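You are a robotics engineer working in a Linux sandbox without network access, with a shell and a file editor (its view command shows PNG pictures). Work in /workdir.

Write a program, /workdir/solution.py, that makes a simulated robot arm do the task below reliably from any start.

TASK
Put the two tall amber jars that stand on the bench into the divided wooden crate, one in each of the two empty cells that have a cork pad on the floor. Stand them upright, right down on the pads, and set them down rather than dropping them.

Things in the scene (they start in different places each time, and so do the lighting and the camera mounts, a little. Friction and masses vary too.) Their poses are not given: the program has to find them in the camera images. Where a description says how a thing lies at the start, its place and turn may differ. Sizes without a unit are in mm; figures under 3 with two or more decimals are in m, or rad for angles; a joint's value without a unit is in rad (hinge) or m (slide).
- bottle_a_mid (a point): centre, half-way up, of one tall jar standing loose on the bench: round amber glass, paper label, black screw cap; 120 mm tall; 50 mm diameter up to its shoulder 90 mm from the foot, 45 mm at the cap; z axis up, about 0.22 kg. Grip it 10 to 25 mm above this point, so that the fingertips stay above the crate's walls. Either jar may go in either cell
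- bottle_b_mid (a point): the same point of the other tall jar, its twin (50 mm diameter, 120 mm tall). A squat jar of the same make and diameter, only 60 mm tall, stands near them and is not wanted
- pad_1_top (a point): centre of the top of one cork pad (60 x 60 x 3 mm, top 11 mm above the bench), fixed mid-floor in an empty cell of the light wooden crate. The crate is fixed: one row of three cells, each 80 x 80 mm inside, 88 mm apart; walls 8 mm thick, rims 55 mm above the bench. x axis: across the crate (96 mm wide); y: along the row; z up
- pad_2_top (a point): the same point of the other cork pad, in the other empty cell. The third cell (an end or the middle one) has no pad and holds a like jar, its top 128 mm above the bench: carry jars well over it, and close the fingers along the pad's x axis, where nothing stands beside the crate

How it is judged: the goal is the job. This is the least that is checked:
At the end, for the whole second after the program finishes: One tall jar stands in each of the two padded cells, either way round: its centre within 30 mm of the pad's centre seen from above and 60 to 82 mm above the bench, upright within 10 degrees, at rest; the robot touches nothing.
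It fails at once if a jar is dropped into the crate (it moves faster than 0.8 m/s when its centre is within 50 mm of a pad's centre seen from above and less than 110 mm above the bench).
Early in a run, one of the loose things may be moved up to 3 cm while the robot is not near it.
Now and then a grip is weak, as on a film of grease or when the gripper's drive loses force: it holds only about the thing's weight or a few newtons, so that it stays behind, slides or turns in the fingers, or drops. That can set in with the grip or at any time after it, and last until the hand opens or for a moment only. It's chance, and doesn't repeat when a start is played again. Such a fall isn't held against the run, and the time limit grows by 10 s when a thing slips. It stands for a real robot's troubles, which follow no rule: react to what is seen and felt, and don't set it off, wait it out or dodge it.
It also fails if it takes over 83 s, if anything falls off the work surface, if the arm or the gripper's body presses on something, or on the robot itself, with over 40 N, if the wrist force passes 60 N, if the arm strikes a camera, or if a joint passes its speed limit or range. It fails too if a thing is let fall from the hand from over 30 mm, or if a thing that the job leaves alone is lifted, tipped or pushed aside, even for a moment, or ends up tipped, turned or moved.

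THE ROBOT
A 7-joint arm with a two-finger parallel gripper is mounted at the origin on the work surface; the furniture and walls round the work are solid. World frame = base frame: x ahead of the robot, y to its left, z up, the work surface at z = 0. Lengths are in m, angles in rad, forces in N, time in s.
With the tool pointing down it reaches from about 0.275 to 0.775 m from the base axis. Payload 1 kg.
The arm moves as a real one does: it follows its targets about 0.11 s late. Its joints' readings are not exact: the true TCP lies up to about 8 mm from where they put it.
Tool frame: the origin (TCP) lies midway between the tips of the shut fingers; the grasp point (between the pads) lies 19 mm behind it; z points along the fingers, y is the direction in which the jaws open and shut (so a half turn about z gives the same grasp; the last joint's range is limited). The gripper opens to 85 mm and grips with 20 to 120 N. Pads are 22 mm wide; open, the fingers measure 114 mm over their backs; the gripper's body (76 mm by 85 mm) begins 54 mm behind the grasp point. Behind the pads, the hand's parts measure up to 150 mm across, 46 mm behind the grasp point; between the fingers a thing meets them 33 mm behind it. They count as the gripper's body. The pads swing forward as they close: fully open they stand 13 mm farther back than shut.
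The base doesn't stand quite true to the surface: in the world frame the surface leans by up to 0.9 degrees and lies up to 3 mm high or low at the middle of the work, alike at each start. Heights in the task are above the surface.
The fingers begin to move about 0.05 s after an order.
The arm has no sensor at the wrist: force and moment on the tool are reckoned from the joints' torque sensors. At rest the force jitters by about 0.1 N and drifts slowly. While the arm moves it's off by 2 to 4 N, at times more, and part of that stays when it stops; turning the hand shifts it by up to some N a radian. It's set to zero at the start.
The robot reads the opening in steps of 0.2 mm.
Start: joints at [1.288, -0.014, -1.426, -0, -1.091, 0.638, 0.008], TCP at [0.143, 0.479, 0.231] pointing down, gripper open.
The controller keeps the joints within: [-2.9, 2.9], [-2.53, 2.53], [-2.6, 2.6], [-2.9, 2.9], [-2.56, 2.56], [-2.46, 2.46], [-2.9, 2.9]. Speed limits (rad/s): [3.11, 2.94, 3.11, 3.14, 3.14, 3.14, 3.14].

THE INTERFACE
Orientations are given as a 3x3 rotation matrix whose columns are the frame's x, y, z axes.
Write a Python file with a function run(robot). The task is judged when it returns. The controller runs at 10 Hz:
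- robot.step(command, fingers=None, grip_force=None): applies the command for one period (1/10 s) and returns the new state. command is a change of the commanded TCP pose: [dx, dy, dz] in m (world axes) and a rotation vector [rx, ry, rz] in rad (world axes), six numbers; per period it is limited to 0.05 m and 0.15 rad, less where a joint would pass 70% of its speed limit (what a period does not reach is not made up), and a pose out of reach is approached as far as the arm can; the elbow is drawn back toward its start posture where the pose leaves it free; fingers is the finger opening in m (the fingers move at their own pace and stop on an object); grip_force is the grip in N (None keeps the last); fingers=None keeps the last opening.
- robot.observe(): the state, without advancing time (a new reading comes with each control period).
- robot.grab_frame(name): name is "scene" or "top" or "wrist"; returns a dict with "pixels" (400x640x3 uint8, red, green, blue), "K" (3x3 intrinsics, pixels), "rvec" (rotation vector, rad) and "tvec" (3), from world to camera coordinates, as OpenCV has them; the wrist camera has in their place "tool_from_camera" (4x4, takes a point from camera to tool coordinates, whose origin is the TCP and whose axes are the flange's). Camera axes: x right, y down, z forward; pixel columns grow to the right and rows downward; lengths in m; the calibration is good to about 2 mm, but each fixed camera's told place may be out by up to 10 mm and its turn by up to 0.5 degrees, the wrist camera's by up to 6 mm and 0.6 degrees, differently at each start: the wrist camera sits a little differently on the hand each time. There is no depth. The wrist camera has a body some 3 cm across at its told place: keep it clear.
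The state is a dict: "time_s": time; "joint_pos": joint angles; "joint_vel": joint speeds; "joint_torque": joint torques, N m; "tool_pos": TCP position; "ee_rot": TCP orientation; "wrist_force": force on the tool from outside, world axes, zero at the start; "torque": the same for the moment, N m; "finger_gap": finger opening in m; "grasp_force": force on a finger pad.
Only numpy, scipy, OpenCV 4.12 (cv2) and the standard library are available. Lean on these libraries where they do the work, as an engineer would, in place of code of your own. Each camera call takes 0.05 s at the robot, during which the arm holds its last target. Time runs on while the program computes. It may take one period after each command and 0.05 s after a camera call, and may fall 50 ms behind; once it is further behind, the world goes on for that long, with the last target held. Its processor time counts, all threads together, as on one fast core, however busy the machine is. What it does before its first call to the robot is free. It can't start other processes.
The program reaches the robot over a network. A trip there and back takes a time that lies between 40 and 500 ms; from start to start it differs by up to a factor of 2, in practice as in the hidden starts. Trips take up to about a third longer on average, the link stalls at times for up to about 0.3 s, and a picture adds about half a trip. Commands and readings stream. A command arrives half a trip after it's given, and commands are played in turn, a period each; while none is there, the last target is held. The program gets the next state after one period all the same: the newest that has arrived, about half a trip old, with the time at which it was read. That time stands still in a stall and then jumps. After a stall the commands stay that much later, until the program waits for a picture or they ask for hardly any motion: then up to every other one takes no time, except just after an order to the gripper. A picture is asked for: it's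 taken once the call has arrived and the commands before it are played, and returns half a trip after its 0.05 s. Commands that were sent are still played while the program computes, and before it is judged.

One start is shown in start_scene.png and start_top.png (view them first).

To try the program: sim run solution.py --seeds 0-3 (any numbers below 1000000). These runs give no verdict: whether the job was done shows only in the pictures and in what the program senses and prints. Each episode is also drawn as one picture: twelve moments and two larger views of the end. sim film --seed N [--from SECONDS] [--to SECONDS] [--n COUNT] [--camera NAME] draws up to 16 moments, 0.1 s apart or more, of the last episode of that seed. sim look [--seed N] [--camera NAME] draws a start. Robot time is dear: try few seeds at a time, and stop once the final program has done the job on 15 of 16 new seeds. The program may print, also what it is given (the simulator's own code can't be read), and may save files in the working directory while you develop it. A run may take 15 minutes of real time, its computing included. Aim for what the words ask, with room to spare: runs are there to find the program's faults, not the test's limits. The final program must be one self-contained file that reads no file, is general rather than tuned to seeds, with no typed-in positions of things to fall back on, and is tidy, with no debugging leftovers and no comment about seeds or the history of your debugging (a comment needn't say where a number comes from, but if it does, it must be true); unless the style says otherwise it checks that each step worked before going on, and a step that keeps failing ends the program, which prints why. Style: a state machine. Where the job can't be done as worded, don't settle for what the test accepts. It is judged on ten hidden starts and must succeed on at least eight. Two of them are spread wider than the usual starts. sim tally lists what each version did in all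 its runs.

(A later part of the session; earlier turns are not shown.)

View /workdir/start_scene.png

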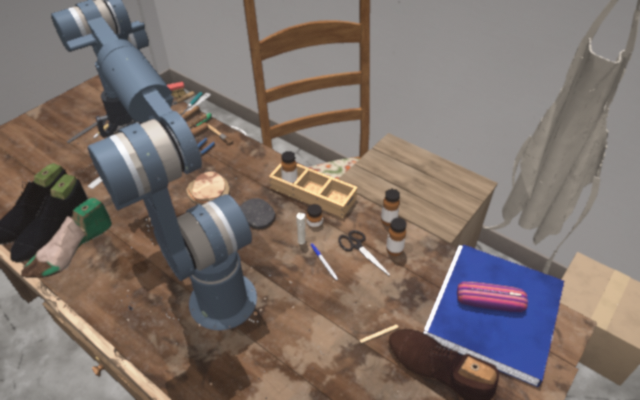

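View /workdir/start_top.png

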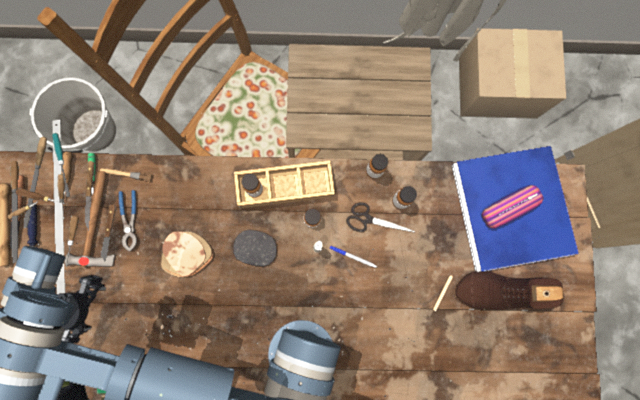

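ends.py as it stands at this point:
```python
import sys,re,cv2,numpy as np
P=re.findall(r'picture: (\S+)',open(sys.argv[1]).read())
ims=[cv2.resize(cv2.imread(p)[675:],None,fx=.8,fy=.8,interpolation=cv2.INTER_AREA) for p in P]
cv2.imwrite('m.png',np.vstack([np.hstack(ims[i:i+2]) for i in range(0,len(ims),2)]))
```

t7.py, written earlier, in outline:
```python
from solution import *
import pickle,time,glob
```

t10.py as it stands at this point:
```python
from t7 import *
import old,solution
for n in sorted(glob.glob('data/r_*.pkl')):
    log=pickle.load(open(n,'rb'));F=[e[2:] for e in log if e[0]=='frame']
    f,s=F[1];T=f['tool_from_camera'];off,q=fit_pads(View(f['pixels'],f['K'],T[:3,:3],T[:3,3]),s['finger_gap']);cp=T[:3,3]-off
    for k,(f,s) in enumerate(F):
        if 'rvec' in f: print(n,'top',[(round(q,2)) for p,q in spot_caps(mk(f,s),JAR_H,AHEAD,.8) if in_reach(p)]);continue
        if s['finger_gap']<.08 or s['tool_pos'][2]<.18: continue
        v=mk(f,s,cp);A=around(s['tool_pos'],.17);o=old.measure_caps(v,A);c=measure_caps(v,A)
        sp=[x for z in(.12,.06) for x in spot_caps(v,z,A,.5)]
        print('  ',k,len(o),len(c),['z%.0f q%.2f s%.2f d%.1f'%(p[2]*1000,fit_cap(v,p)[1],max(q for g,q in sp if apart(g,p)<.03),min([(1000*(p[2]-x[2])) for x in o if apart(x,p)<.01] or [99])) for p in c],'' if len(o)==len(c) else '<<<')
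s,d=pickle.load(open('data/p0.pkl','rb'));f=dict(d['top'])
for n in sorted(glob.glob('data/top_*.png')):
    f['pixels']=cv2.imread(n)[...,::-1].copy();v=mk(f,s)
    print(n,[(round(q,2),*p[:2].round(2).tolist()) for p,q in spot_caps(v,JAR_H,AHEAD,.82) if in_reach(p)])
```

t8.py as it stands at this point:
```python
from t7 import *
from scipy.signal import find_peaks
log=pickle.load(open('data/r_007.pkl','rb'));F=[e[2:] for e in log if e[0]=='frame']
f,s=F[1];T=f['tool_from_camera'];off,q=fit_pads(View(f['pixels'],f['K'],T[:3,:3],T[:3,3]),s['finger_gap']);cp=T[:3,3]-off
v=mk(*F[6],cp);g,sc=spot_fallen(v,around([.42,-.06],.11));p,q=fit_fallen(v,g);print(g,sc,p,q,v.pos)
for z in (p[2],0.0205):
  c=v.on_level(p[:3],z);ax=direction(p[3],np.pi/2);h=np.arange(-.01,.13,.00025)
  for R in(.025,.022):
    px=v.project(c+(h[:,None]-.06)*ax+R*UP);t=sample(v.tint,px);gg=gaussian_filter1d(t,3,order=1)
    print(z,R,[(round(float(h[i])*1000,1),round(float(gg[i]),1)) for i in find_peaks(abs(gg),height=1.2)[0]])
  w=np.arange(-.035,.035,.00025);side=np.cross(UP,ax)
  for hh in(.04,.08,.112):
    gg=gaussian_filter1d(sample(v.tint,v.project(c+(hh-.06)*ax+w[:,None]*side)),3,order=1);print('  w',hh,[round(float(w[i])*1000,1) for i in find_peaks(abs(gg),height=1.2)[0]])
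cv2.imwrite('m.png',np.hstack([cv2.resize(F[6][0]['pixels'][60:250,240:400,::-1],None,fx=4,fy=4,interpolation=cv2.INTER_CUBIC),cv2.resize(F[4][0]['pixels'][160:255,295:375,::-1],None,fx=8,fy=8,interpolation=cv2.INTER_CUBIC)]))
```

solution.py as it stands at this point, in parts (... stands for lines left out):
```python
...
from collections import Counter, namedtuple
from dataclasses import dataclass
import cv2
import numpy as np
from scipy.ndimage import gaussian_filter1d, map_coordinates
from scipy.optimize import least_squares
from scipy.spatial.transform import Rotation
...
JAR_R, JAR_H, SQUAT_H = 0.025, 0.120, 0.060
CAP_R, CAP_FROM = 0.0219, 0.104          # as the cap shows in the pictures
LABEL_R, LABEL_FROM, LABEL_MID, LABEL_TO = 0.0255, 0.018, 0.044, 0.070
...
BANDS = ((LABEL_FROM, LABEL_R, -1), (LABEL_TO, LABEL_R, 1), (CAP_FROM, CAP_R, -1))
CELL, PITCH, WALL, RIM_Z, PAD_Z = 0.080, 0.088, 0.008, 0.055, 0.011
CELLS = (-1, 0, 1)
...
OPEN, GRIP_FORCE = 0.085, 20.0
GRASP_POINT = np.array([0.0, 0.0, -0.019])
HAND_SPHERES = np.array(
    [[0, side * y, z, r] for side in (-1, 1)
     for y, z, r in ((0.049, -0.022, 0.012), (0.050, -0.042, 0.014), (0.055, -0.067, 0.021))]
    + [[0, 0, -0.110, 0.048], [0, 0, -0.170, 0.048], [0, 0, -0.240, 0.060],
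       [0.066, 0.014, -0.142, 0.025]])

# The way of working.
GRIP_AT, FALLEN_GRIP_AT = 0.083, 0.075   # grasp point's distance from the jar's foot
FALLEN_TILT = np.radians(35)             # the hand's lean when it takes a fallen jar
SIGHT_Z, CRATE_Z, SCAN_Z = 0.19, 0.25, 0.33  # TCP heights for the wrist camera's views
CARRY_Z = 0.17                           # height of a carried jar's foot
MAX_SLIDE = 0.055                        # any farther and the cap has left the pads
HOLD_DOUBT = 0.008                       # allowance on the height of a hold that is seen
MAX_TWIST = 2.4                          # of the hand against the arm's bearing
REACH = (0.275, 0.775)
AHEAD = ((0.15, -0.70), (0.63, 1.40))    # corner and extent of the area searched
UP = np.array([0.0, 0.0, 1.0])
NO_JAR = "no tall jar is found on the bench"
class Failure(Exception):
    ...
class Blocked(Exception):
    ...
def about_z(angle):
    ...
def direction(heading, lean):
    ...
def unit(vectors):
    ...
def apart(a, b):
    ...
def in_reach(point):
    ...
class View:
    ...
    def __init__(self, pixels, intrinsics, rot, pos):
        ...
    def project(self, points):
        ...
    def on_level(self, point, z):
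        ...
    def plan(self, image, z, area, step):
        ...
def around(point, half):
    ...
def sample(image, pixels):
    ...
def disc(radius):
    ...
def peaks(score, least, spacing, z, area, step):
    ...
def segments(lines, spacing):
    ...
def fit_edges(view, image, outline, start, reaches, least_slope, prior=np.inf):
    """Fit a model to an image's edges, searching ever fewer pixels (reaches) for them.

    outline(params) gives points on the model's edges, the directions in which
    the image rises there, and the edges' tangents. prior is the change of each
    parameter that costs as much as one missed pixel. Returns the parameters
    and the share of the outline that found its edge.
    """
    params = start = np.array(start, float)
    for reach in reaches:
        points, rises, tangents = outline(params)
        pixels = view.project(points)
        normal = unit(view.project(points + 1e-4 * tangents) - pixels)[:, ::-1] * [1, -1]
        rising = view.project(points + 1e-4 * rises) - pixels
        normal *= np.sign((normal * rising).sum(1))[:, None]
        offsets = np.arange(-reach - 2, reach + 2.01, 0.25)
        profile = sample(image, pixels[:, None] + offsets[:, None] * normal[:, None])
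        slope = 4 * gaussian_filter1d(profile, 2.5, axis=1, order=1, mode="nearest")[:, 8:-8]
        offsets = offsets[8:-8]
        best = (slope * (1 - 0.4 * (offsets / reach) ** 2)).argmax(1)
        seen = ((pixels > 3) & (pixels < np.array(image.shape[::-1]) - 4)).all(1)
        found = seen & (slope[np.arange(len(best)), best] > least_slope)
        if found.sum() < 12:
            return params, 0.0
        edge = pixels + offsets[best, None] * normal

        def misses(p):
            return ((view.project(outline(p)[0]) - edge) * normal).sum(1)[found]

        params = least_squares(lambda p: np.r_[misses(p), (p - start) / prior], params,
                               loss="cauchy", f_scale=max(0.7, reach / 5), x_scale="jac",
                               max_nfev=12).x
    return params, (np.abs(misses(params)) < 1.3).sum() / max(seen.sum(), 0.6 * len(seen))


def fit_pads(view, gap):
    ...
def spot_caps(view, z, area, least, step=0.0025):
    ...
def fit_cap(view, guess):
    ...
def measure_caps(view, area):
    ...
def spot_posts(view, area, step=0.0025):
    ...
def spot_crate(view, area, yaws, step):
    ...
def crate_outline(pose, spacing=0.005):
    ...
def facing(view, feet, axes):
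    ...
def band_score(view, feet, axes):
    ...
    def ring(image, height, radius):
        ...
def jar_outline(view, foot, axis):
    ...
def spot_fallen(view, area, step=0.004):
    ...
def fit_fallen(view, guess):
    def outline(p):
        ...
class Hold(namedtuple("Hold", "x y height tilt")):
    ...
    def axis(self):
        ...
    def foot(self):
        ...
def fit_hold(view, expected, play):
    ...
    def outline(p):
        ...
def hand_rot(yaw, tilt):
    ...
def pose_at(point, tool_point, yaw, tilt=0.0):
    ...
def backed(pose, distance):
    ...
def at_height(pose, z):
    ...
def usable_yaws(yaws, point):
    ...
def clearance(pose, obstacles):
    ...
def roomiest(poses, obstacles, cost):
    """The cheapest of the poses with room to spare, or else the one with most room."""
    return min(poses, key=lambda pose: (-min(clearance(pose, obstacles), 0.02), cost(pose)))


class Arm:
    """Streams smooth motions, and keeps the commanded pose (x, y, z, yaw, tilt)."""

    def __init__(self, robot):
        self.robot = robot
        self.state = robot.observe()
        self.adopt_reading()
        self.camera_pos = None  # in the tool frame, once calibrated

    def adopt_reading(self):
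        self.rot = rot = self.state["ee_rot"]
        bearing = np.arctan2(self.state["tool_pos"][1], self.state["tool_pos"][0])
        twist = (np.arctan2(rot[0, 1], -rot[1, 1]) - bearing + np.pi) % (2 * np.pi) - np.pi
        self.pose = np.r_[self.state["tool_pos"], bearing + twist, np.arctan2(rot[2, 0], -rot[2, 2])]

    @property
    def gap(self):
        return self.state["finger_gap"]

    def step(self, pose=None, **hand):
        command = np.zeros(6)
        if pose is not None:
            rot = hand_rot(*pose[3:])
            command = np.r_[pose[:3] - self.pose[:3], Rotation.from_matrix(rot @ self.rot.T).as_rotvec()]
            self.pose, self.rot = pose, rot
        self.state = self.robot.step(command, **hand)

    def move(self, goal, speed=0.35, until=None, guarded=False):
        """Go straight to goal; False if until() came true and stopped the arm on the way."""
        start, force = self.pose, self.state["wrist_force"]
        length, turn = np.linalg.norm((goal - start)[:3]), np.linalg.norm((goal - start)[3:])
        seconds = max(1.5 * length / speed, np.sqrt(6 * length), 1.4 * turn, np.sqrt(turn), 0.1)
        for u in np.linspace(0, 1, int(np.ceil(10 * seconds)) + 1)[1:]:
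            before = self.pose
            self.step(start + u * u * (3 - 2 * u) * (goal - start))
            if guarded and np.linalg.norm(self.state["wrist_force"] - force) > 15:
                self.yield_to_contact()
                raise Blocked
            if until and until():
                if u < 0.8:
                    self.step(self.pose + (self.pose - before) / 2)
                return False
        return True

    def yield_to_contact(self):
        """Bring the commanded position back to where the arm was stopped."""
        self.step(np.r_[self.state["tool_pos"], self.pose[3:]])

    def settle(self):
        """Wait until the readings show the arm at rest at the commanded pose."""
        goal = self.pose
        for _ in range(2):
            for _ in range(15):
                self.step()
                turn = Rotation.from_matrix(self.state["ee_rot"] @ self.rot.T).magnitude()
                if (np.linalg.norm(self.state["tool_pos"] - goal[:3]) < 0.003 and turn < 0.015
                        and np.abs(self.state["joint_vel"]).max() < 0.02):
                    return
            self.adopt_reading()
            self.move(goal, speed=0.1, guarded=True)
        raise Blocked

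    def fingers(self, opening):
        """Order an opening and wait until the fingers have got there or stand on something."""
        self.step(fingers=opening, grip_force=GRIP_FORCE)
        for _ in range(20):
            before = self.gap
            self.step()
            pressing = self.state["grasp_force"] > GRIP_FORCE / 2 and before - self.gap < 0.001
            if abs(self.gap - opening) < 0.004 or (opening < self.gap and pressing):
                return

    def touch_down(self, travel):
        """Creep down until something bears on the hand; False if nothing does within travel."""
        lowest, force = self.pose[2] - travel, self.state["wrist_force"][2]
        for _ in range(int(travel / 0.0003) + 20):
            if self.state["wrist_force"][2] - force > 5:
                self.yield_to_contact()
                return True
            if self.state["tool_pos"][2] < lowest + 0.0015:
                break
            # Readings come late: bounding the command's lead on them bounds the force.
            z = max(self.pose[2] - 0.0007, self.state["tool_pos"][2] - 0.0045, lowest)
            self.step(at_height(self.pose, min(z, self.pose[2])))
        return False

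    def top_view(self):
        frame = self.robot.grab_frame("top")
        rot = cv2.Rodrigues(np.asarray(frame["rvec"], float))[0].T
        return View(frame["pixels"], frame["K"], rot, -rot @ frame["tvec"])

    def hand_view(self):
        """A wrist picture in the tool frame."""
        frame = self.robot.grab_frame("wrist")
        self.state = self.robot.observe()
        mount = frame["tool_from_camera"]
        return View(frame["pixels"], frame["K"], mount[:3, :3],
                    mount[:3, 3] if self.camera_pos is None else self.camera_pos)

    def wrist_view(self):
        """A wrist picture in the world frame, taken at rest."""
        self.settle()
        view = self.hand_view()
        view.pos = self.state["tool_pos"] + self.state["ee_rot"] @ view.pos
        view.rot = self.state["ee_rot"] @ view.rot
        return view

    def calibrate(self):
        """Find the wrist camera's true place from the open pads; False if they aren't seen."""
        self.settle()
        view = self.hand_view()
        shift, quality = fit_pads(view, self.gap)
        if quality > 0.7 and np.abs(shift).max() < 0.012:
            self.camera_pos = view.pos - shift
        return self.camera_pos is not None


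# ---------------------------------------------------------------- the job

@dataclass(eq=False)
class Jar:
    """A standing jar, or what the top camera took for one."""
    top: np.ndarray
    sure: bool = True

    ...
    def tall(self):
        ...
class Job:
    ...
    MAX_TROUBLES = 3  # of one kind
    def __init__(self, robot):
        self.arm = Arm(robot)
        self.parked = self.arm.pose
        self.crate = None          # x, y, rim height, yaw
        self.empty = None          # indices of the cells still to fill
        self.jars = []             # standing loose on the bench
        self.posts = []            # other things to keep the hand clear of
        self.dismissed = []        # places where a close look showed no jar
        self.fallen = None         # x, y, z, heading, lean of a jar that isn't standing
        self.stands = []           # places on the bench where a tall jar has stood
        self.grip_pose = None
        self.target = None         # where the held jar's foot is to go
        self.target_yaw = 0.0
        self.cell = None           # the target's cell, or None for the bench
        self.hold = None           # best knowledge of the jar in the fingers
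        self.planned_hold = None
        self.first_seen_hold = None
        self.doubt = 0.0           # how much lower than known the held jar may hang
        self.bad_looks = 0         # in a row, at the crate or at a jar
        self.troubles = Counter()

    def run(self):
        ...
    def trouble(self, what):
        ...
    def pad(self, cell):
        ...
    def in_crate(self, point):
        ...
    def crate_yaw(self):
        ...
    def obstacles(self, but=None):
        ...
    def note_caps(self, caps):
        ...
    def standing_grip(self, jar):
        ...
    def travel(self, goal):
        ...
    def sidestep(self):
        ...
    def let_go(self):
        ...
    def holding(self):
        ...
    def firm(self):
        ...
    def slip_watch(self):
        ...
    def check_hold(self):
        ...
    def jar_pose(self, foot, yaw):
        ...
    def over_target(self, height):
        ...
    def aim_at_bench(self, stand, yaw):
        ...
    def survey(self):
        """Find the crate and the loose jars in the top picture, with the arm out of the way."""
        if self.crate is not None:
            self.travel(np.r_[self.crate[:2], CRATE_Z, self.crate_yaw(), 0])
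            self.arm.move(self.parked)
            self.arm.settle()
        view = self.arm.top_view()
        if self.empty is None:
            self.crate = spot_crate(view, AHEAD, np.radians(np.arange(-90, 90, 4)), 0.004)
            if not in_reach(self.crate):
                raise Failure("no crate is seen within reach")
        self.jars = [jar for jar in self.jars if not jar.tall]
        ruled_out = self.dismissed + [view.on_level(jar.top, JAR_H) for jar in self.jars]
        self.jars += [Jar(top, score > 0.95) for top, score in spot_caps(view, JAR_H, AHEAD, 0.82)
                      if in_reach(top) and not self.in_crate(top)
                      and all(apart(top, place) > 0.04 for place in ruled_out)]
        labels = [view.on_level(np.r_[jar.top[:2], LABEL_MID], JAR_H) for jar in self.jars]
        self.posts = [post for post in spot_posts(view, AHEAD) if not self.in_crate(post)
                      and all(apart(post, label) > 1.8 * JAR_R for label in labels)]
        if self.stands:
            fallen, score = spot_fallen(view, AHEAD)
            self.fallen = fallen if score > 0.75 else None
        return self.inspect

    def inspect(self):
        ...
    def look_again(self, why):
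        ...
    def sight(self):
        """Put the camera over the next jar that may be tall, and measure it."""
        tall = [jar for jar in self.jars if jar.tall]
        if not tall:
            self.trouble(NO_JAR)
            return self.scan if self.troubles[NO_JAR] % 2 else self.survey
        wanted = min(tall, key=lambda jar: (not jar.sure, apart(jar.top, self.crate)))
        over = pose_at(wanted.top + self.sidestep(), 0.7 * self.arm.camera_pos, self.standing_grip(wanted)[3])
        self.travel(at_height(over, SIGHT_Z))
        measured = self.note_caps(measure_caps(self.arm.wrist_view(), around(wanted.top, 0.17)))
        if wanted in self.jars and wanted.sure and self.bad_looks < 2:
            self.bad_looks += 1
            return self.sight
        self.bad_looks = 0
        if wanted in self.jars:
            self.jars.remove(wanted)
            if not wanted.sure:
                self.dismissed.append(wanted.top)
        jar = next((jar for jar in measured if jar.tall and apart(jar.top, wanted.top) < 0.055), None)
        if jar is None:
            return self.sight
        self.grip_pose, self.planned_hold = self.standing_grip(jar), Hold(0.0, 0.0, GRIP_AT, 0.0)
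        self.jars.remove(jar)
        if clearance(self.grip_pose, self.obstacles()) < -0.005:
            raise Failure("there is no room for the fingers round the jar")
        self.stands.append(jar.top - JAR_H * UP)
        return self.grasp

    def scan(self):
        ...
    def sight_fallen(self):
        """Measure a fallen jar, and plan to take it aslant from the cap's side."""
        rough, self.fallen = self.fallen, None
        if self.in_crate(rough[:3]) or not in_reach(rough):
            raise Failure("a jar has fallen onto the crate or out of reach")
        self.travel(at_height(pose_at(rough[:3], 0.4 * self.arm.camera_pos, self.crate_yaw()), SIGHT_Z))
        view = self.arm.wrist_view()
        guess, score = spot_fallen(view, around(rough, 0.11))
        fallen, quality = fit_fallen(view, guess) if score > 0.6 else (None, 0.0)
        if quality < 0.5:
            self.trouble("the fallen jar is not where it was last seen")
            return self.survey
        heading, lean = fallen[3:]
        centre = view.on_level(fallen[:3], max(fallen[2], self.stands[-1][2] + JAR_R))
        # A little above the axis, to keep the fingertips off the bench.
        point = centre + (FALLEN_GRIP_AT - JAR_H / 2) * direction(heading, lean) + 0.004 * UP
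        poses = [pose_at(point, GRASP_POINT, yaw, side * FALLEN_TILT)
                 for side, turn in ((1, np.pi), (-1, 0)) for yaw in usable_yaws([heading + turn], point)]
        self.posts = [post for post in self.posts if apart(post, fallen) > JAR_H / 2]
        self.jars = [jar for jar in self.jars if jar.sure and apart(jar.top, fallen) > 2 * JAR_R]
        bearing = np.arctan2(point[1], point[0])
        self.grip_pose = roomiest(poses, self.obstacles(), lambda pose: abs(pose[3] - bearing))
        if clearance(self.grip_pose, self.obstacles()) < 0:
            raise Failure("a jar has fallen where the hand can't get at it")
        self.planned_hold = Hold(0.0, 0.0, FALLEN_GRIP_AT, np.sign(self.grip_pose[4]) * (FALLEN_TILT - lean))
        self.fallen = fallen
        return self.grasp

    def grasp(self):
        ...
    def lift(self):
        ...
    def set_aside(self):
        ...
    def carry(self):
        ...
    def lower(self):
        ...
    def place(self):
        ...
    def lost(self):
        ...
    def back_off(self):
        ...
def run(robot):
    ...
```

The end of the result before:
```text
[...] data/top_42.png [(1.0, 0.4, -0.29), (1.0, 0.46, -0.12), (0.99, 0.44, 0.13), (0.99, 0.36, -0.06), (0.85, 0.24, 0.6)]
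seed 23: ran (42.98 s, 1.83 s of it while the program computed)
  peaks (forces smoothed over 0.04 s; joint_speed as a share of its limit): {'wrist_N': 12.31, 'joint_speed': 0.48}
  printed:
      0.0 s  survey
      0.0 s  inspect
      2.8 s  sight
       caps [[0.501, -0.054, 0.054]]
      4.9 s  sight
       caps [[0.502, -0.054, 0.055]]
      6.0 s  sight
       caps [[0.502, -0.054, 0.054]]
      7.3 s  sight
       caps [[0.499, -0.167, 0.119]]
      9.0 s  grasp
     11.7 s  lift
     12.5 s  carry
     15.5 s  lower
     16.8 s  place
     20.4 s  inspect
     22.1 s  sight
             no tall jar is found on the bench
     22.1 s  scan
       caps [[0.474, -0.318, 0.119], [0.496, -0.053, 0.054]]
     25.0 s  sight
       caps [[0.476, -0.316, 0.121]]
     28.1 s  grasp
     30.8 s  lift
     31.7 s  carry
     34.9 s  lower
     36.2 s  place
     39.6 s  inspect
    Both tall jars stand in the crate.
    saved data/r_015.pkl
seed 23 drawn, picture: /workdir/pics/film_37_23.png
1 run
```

```bash
cd /workdir; python3 - <<'E'
s=open('solution.py').read()
def rep(a,b):
    global s
    assert a in s,a
    s=s.replace(a,b)
rep("    sure: bool = True\n","")
rep("[Jar(top, score > 0.95) for top, score in spot_caps(view, JAR_H, AHEAD, 0.82)","[Jar(top) for top, _ in spot_caps(view, JAR_H, AHEAD, 0.9)")
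rep("key=lambda jar: (not jar.sure, apart(jar.top, self.crate)))","key=lambda jar: apart(jar.top, self.crate))")
rep('''        if wanted in self.jars and wanted.sure and self.bad_looks < 2:
            self.bad_looks += 1
            return self.sight
        self.bad_looks = 0
        if wanted in self.jars:
            self.jars.remove(wanted)
            if not wanted.sure:
                self.dismissed.append(wanted.top)
''','''        if wanted in self.jars:  # no measured cap has taken its place
            self.bad_looks += 1
            if self.bad_looks < 3:
                return self.sight
            print("         no jar stands where one was expected")
            self.jars.remove(wanted)
            self.dismissed.append(wanted.top)
        self.bad_looks = 0
''')
rep("if jar.sure and apart(jar.top, fallen) > 2 * JAR_R]","if apart(jar.top, fallen) > JAR_H / 2]")
rep('''SIGHT_Z, CRATE_Z, SCAN_Z = 0.19, 0.25, 0.33  # TCP heights for the wrist camera's views''','''SIGHT_Z, CRATE_Z = 0.19, 0.25            # TCP heights for looking at a jar, at the crate
SCAN_Z = 0.33                            # and at all the loose jars at once''')
rep("self.empty = None          # indices of the cells still to fill","self.empty = None          # the cells still to fill")
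rep("# How","# How") if "# How" in s else None
open('solution.py','w').write(s)
E
python3 -m pyflakes solution.py 2>&1 | head; awk 'length>110' solution.py; grep -n sure solution.py | grep -v -i measure; md5sum solution.py
sim run solution.py --seeds 300-307 > a.log; grep -v -E ' s  (survey|inspect|sight|grasp|lift|carry|lower|place)$|printed:|drawn' a.log; python3 ends.py a.log
```

View /workdir/m.png

```text
5083906f4ba46744e61ca51bdd69130b  solution.py
seed 300: ran (52.23 s, 1.91 s of it while the program computed)
  peaks (forces smoothed over 0.04 s; joint_speed as a share of its limit): {'wrist_N': 13.1, 'joint_speed': 0.31}
             the jar slipped as it was lifted
             the jar reached its level, but no firm touch was felt
             the fingers did not get a firm grip
     16.6 s  lost
    Both tall jars stand in the crate.
seed 301: ran (36.26 s, 1.83 s of it while the program computed)
  peaks (forces smoothed over 0.04 s; joint_speed as a share of its limit): {'wrist_N': 14.8, 'joint_speed': 0.32}
             a jar that should stand in the crate is not seen upright there
    Both tall jars stand in the crate.
seed 302: ran (38.64 s, 1.78 s of it while the program computed)
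  peaks (forces smoothed over 0.04 s; joint_speed as a share of its limit): {'wrist_N': 14.04, 'joint_speed': 0.29}
    Both tall jars stand in the crate.
seed 303: ran (35.3 s, 1.62 s of it while the program computed)
  peaks (forces smoothed over 0.04 s; joint_speed as a share of its limit): {'wrist_N': 12.27, 'joint_speed': 0.32}
    Both tall jars stand in the crate.
seed 304: ran (36.11 s, 2.0 s of it while the program computed)
  peaks (forces smoothed over 0.04 s; joint_speed as a share of its limit): {'wrist_N': 17.77, 'joint_speed': 0.25}
    Both tall jars stand in the crate.
seed 305: ran (37.53 s, 1.42 s of it while the program computed)
  peaks (forces smoothed over 0.04 s; joint_speed as a share of its limit): {'wrist_N': 12.92, 'joint_speed': 0.26}
    Both tall jars stand in the crate.
seed 306: ran (36.37 s, 1.32 s of it while the program computed)
  peaks (forces smoothed over 0.04 s; joint_speed as a share of its limit): {'wrist_N': 11.97, 'joint_speed': 0.3}
             the finger pads are not seen to calibrate the wrist camera on
    Both tall jars stand in the crate.
seed 307: ran (37.01 s, 1.6 s of it while the program computed)
  peaks (forces smoothed over 0.04 s; joint_speed as a share of its limit): {'wrist_N': 13.92, 'joint_speed': 0.35}
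    Both tall jars stand in the crate.
8 run
```

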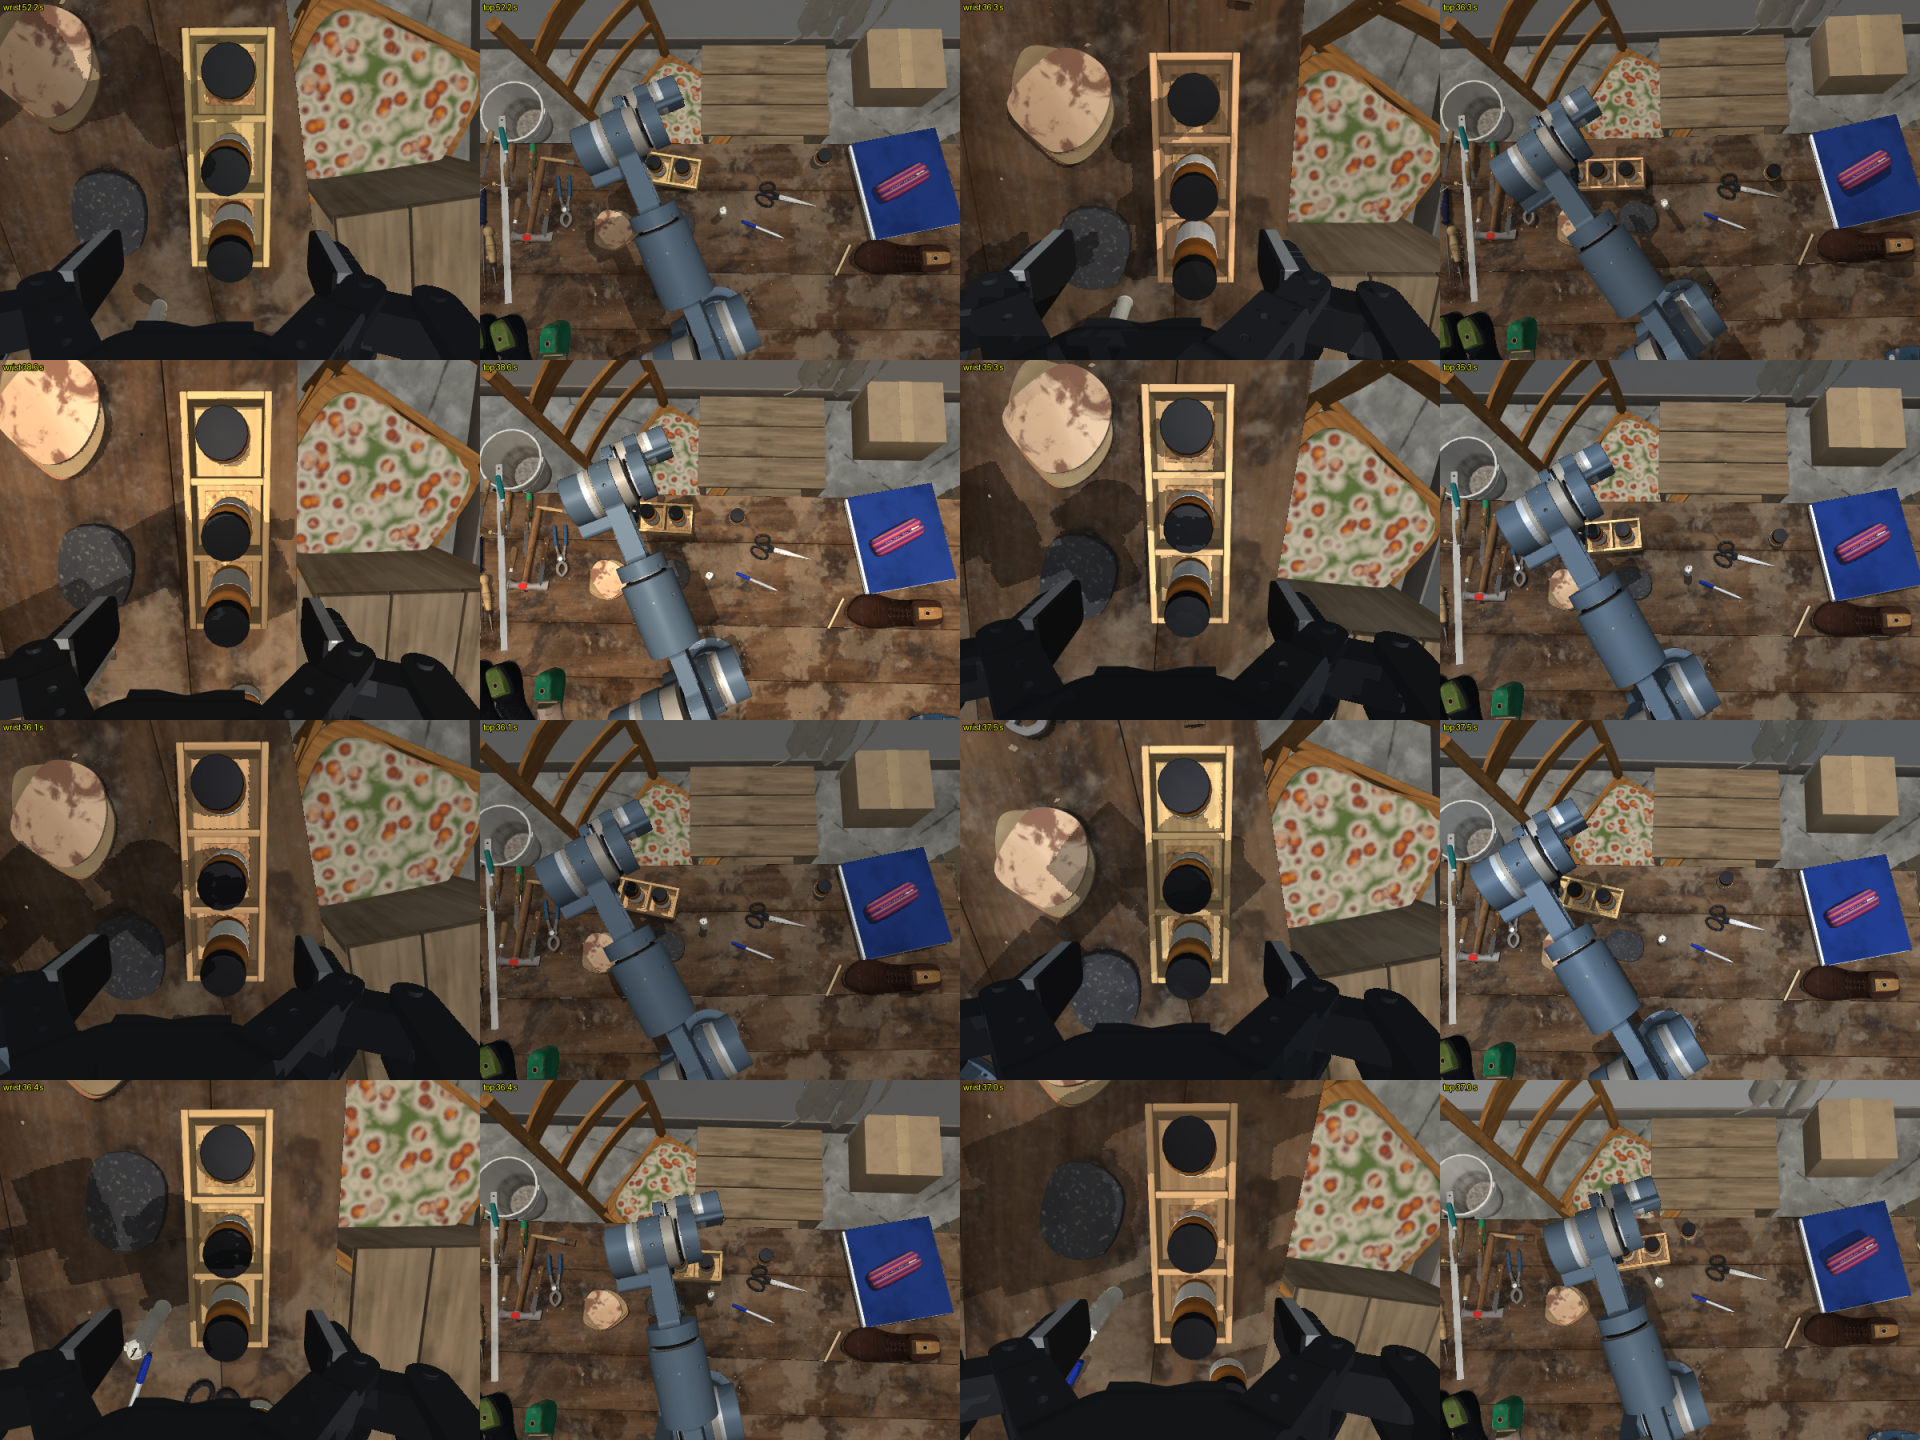

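```bash
cd /workdir; printf '\nclass Job(Job):\n    def sight(self): return None\n' > stop.py; cat solution.py stop.py wrap.py > dev.py; sim run dev.py --seeds 306 | tail -8; cat > t12.py <<'E'
from t7 import *
import solution,sys
for n in sorted(glob.glob('data/r_*.pkl')):
    log=pickle.load(open(n,'rb'));F=[e[2:] for e in log if e[0]=='frame'];o=[]
    for f,s in F:
        if 'rvec' in f or s['finger_gap']<.084: continue
        T=f['tool_from_camera'];o.append(fit_pads(View(f['pixels'],f['K'],T[:3,:3],T[:3,3]),s['finger_gap']))
    m=np.median([x[0] for x in o],0);print(n,m,[(round(float(q),2),round(float(np.abs(p-m).max())*1000,1)) for p,q in o])
cv2.imwrite('m.png',np.vstack([cv2.resize(f['pixels'][230:370,60:480,::-1],None,fx=3.5,fy=3.5) for f,s in F[1:3]]))
E
python3 t12.py
```

View /workdir/m.png

```text
      0.0 s  inspect
             the finger pads are not seen to calibrate the wrist camera on
      3.2 s  inspect
      4.4 s  sight
    Both tall jars stand in the crate.
    saved data/r_016.pkl
seed 306 drawn, picture: /workdir/pics/film_46_306.png
1 run
data/r_000.pkl [-0.0034  0.0003  0.0016] [(0.99, 0.4), (0.98, 0.5), (0.99, 0.3), (0.97, 0.1), (0.99, 0.0), (0.97, 0.0), (0.98, 0.1), (0.98, 0.2)]
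data/r_001.pkl [-0.0036  0.0012  0.0029] [(0.96, 0.2), (0.93, 0.4), (0.94, 0.3), (0.97, 0.2), (0.96, 0.1), (0.98, 0.1), (0.98, 0.2), (0.96, 0.1)]
data/r_002.pkl [ 0.003  -0.0008 -0.0036] [(0.96, 0.4), (0.96, 0.7), (0.9, 0.3), (0.96, 0.1), (0.96, 0.0), (0.96, 0.2), (0.96, 0.0), (0.96, 0.0)]
data/r_003.pkl [ 0.0009  0.0026 -0.002 ] [(0.98, 0.3), (0.98, 0.3), (0.97, 0.4), (0.98, 0.2), (0.94, 0.2), (0.97, 0.2), (0.98, 0.3), (0.97, 0.2)]
data/r_004.pkl [ 0.0021 -0.0057 -0.0035] [(0.96, 0.3), (0.89, 0.3), (0.95, 0.4), (0.97, 0.1), (0.96, 0.0), (0.96, 0.0), (0.97, 0.0)]
data/r_005.pkl [-0.0016  0.0011 -0.0008] [(0.97, 0.4), (0.97, 0.5), (0.97, 0.3), (0.97, 0.3), (0.97, 0.0), (0.97, 0.1), (0.97, 0.0)]
data/r_006.pkl [-0.0025 -0.004   0.0028] [(0.97, 0.2), (0.97, 0.2), (0.97, 0.3), (0.97, 0.2), (0.97, 0.2), (0.97, 0.2)]
data/r_007.pkl [-0.0037  0.0012  0.003 ] [(0.98, 0.6), (0.97, 0.5), (0.93, 0.4), (0.97, 0.1), (0.97, 0.0), (0.93, 0.3), (0.98, 0.2)]
data/r_008.pkl [-0.0036  0.0012  0.0029] [(0.94, 0.1), (0.97, 0.2), (0.92, 0.5), (0.98, 0.2), (0.97, 0.1), (0.81, 0.4)]
data/r_009.pkl [ 0.0031 -0.0008 -0.0039] [(0.96, 0.1), (0.97, 0.1), (0.96, 0.2), (0.96, 0.3), (0.91, 0.3), (0.96, 0.1)]
data/r_010.pkl [-0.0017 -0.004  -0.0009] [(0.97, 0.1), (0.96, 0.1), (0.97, 0.0), (0.98, 0.1), (0.97, 0.3), (0.95, 0.4), (0.98, 0.3)]
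data/r_011.pkl [-0.0027 -0.0028 -0.    ] [(0.99, 0.4), (0.99, 0.4), (0.99, 0.4), (0.99, 0.0), (0.99, 0.0), (0.99, 0.1), (0.99, 0.0), (0.99, 0.0)]
data/r_012.pkl [-0.0019 -0.0021 -0.0006] [(0.98, 0.4), (0.98, 0.4), (0.98, 0.3), (0.98, 0.1), (0.98, 0.1), (0.98, 0.0), (0.97, 0.0), (0.26, 2.3), (0.98, 0.1)]
data/r_013.pkl [-0.0017  0.0007 -0.0012] [(0.97, 0.4), (0.97, 0.5), (0.94, 0.3), (0.97, 0.4), (0.98, 0.0), (0.98, 0.0), (0.98, 0.0), (0.98, 0.0), (0.98, 0.1), (0.98, 0.0)]
data/r_014.pkl [ 0.0007 -0.0019  0.0035] [(0.88, 0.3), (0.89, 0.4), (0.84, 0.3), (0.84, 0.0), (0.91, 0.1), (0.91, 0.1), (0.88, 0.0), (0.87, 0.1)]
data/r_015.pkl [-0.0001  0.0001 -0.0045] [(0.98, 0.0), (0.98, 0.0), (0.96, 0.2), (0.92, 0.3), (0.97, 0.2), (0.96, 0.2), (0.98, 0.5), (0.98, 0.5), (0.97, 0.4), (0.98, 0.5)]
data/r_016.pkl [-0.0014  0.0013  0.0023] [(0.22, 2.3), (0.96, 0.0), (0.94, 0.0)]
```

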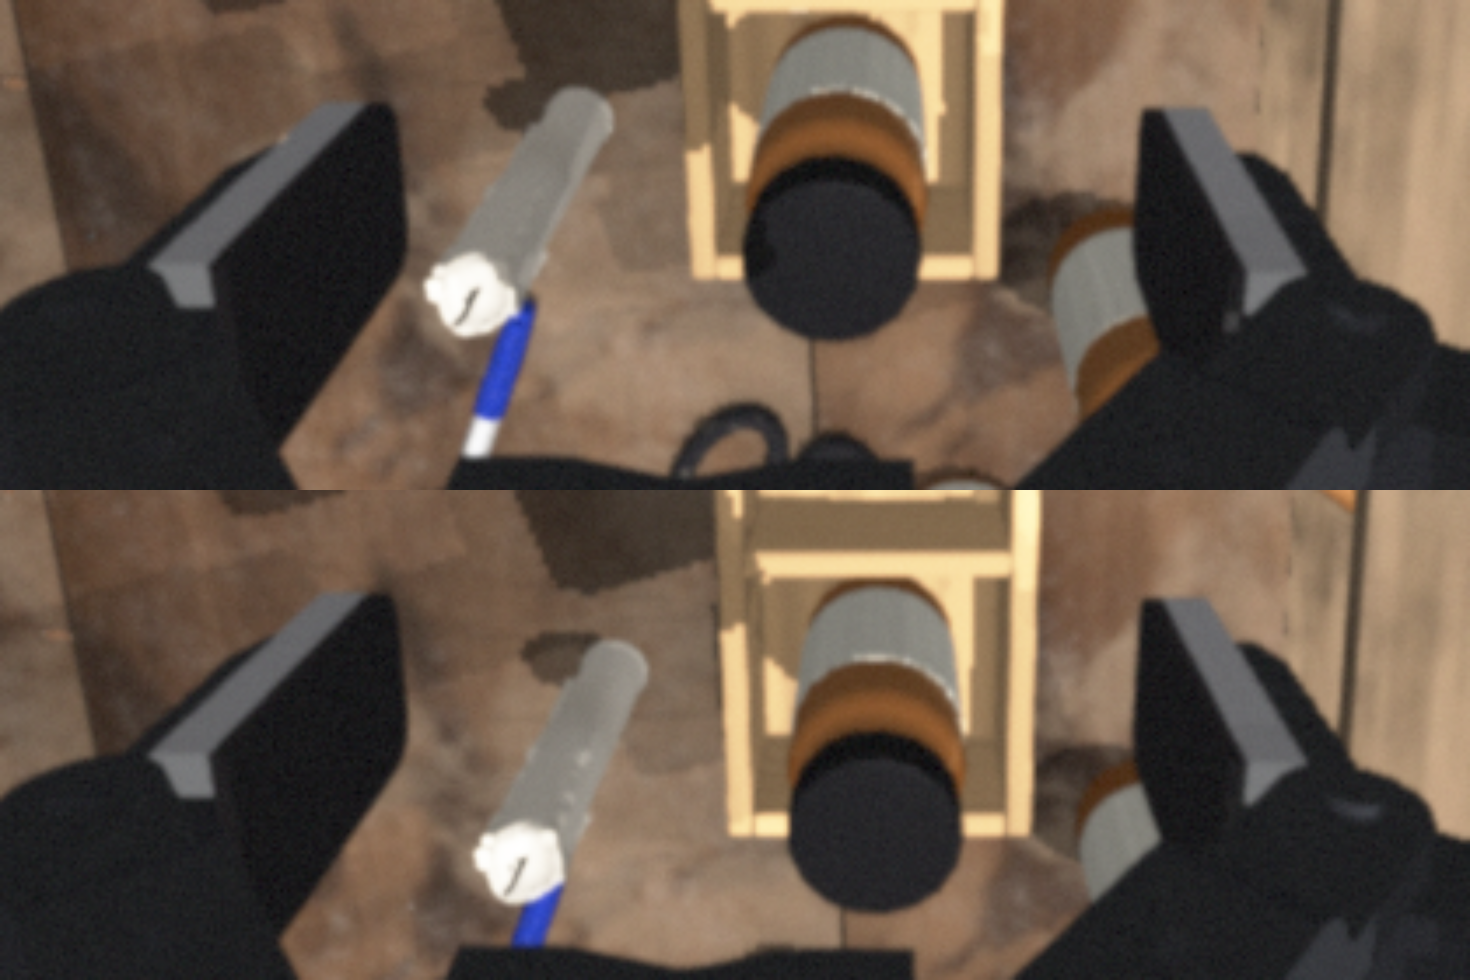

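```bash
cd /workdir; cp solution.py old.py; python3 - <<'E'
s=open('solution.py').read()
a='''loss="cauchy", f_scale=max(0.7, reach / 5), x_scale="jac",
                               max_nfev=12).x'''
assert a in s
s=s.replace(a,'''loss="cauchy", f_scale=max(0.7, reach / 5), x_scale=0.001,
                               ftol=1e-4, max_nfev=50).x''')
open('solution.py','w').write(s)
E
python3 t12.py | cut -c1-170; python3 t10.py | grep '<<<'; python3 t8.py | head -1
cat > t13.py <<'E'
from t7 import *
import old,solution
rng=np.random.default_rng(0);res={old:[],solution:[]};T0={old:0,solution:0};dh=[];dc=[]
for n in sorted(glob.glob('data/r_*.pkl')):
    log=pickle.load(open(n,'rb'));F=[e[2:] for e in log if e[0]=='frame']
    f,s=F[2];T=f['tool_from_camera'];off,q=fit_pads(View(f['pixels'],f['K'],T[:3,:3],T[:3,3]),s['finger_gap']);cp=T[:3,3]-off
    v=mk(*F[1],cp);g=spot_crate(v,around(F[1][1]['tool_pos'],.2),np.radians(np.arange(-20,21,2)),.003)
    a,b=(m.fit_edges(v,v.grey,crate_outline,g,(6,4,2.5),1.5) for m in(old,solution));dc.append((round(float(np.abs(a[0]-b[0]).max()*1000),1),round(float(a[1]),2),round(float(b[1]),2)))
    for f,s in F[1:]:
        if 'rvec' in f:continue
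        if s['finger_gap']>.08 and s['tool_pos'][2]>.18:
            v=mk(f,s,cp)
            for c in measure_caps(v,around(s['tool_pos'],.17)):
                for k in range(3):
                    g=c+rng.normal(0,1,3)*[.002,.002,.005]
                    for m in res:
                        t=time.process_time();p,q=m.fit_cap(v,g);T0[m]+=time.process_time()-t;res[m].append(q>.78 and np.abs(p-c).max()<.004)
        elif .04<s['finger_gap']<.06:
            v=View(f['pixels'],f['K'],T[:3,:3],cp);a,b=(m.fit_hold(v,m.Hold(0,0,GRIP_AT,0),.001) for m in(old,solution))
            dh.append(np.abs(np.subtract(a,b)) if a and b else print('hold',n,a,b))
print([(np.mean(r),len(r),T0[m]) for m,r in res.items()],np.max([d for d in dh if d is not None],0),dc)
E
python3 t13.py
```

```text
data/r_000.pkl [-0.0034  0.0003  0.0016] [(0.99, 0.4), (0.98, 0.5), (0.99, 0.3), (0.97, 0.1), (0.99, 0.0), (0.97, 0.0), (0.98, 0.1), (0.98, 0.2)]
data/r_001.pkl [-0.0037  0.0012  0.003 ] [(0.97, 0.2), (0.93, 0.4), (0.94, 0.3), (0.97, 0.2), (0.96, 0.0), (0.98, 0.0), (0.98, 0.1), (0.9, 0.8)]
data/r_002.pkl [ 0.003  -0.0008 -0.0036] [(0.96, 0.4), (0.96, 0.7), (0.9, 0.2), (0.96, 0.1), (0.96, 0.0), (0.96, 0.2), (0.96, 0.0), (0.96, 0.0)]
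data/r_003.pkl [ 0.0009  0.0026 -0.002 ] [(0.98, 0.4), (0.98, 0.3), (0.97, 0.4), (0.98, 0.1), (0.94, 0.1), (0.97, 0.1), (0.98, 0.2), (0.97, 0.1)]
data/r_004.pkl [ 0.0021 -0.0057 -0.0035] [(0.97, 0.2), (0.89, 0.3), (0.95, 0.4), (0.97, 0.1), (0.96, 0.0), (0.96, 0.0), (0.97, 0.0)]
data/r_005.pkl [-0.0016  0.0011 -0.0008] [(0.97, 0.4), (0.97, 0.5), (0.97, 0.4), (0.97, 0.3), (0.97, 0.0), (0.97, 0.1), (0.97, 0.0)]
data/r_006.pkl [-0.0025 -0.004   0.0028] [(0.97, 0.2), (0.97, 0.2), (0.97, 0.3), (0.97, 0.2), (0.97, 0.2), (0.97, 0.2)]
data/r_007.pkl [-0.0037  0.0012  0.003 ] [(0.91, 0.2), (0.93, 0.1), (0.93, 0.4), (0.97, 0.1), (0.97, 0.0), (0.93, 0.3), (0.98, 0.2)]
data/r_008.pkl [-0.0036  0.0012  0.0029] [(0.94, 0.1), (0.95, 0.2), (0.92, 0.5), (0.98, 0.2), (0.97, 0.1), (0.81, 0.4)]
data/r_009.pkl [ 0.0031 -0.0008 -0.0039] [(0.96, 0.1), (0.97, 0.1), (0.96, 0.2), (0.96, 0.3), (0.91, 0.3), (0.96, 0.1)]
data/r_010.pkl [-0.0017 -0.004  -0.0009] [(0.97, 0.1), (0.97, 0.1), (0.97, 0.0), (0.98, 0.1), (0.97, 0.3), (0.95, 0.4), (0.98, 0.3)]
data/r_011.pkl [-0.0027 -0.0028 -0.    ] [(0.99, 0.4), (0.99, 0.4), (0.99, 0.4), (0.99, 0.0), (0.99, 0.0), (0.99, 0.1), (0.99, 0.0), (0.99, 0.0)]
data/r_012.pkl [-0.0019 -0.0021 -0.0006] [(0.98, 0.4), (0.98, 0.4), (0.98, 0.3), (0.98, 0.1), (0.98, 0.0), (0.98, 0.0), (0.98, 0.0), (0.98, 0.1), (0.98, 0.1)]
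data/r_013.pkl [-0.0017  0.0007 -0.0012] [(0.97, 0.4), (0.97, 0.5), (0.94, 0.3), (0.97, 0.4), (0.98, 0.0), (0.98, 0.0), (0.98, 0.0), (0.98, 0.0), (0.98, 0.1), (0.98, 0.0)
data/r_014.pkl [ 0.0007 -0.0019  0.0035] [(0.88, 0.3), (0.89, 0.4), (0.84, 0.4), (0.84, 0.0), (0.91, 0.1), (0.91, 0.1), (0.88, 0.0), (0.89, 0.1)]
data/r_015.pkl [-0.0001  0.0001 -0.0045] [(0.98, 0.0), (0.98, 0.0), (0.96, 0.2), (0.92, 0.3), (0.97, 0.2), (0.96, 0.2), (0.98, 0.4), (0.98, 0.5), (0.97, 0.4), (0.98, 0.5)
data/r_016.pkl [-0.0014  0.0013  0.0023] [(0.93, 0.1), (0.96, 0.1), (0.97, 0.0)]
[ 0.4317 -0.0661  0.025   1.4661  1.5708] 1.0 [ 0.4308 -0.0655  0.0196  1.3875  1.5588] 0.9759036144578314 [ 0.42   -0.0275  0.3356]
[(np.float64(0.998158379373849), 543, 7.2072687670000315), (np.float64(0.998158379373849), 543, 6.50819825399997)] [0.0001 0.     0.0002 0.001 ] [(0.0, 1.0, 1.0), (0.0, 0.98, 0.98), (0.0, 0.89, 0.89), (0.0, 0.85, 0.85), (0.0, 0.92, 0.92), (0.0, 0.93, 0.93), (0.0, 0.92, 0.92), (0.0, 0.99, 0.99), (0.0, 0.99, 0.99), (0.0, 0.87, 0.87), (0.0, 0.98, 0.98), (0.0, 0.95, 0.95), (0.0, 0.92, 0.92), (0.0, 0.91, 0.91), (0.0, 0.86, 0.86), (0.0, 0.97, 0.97), (0.0, 0.9, 0.9)]
```

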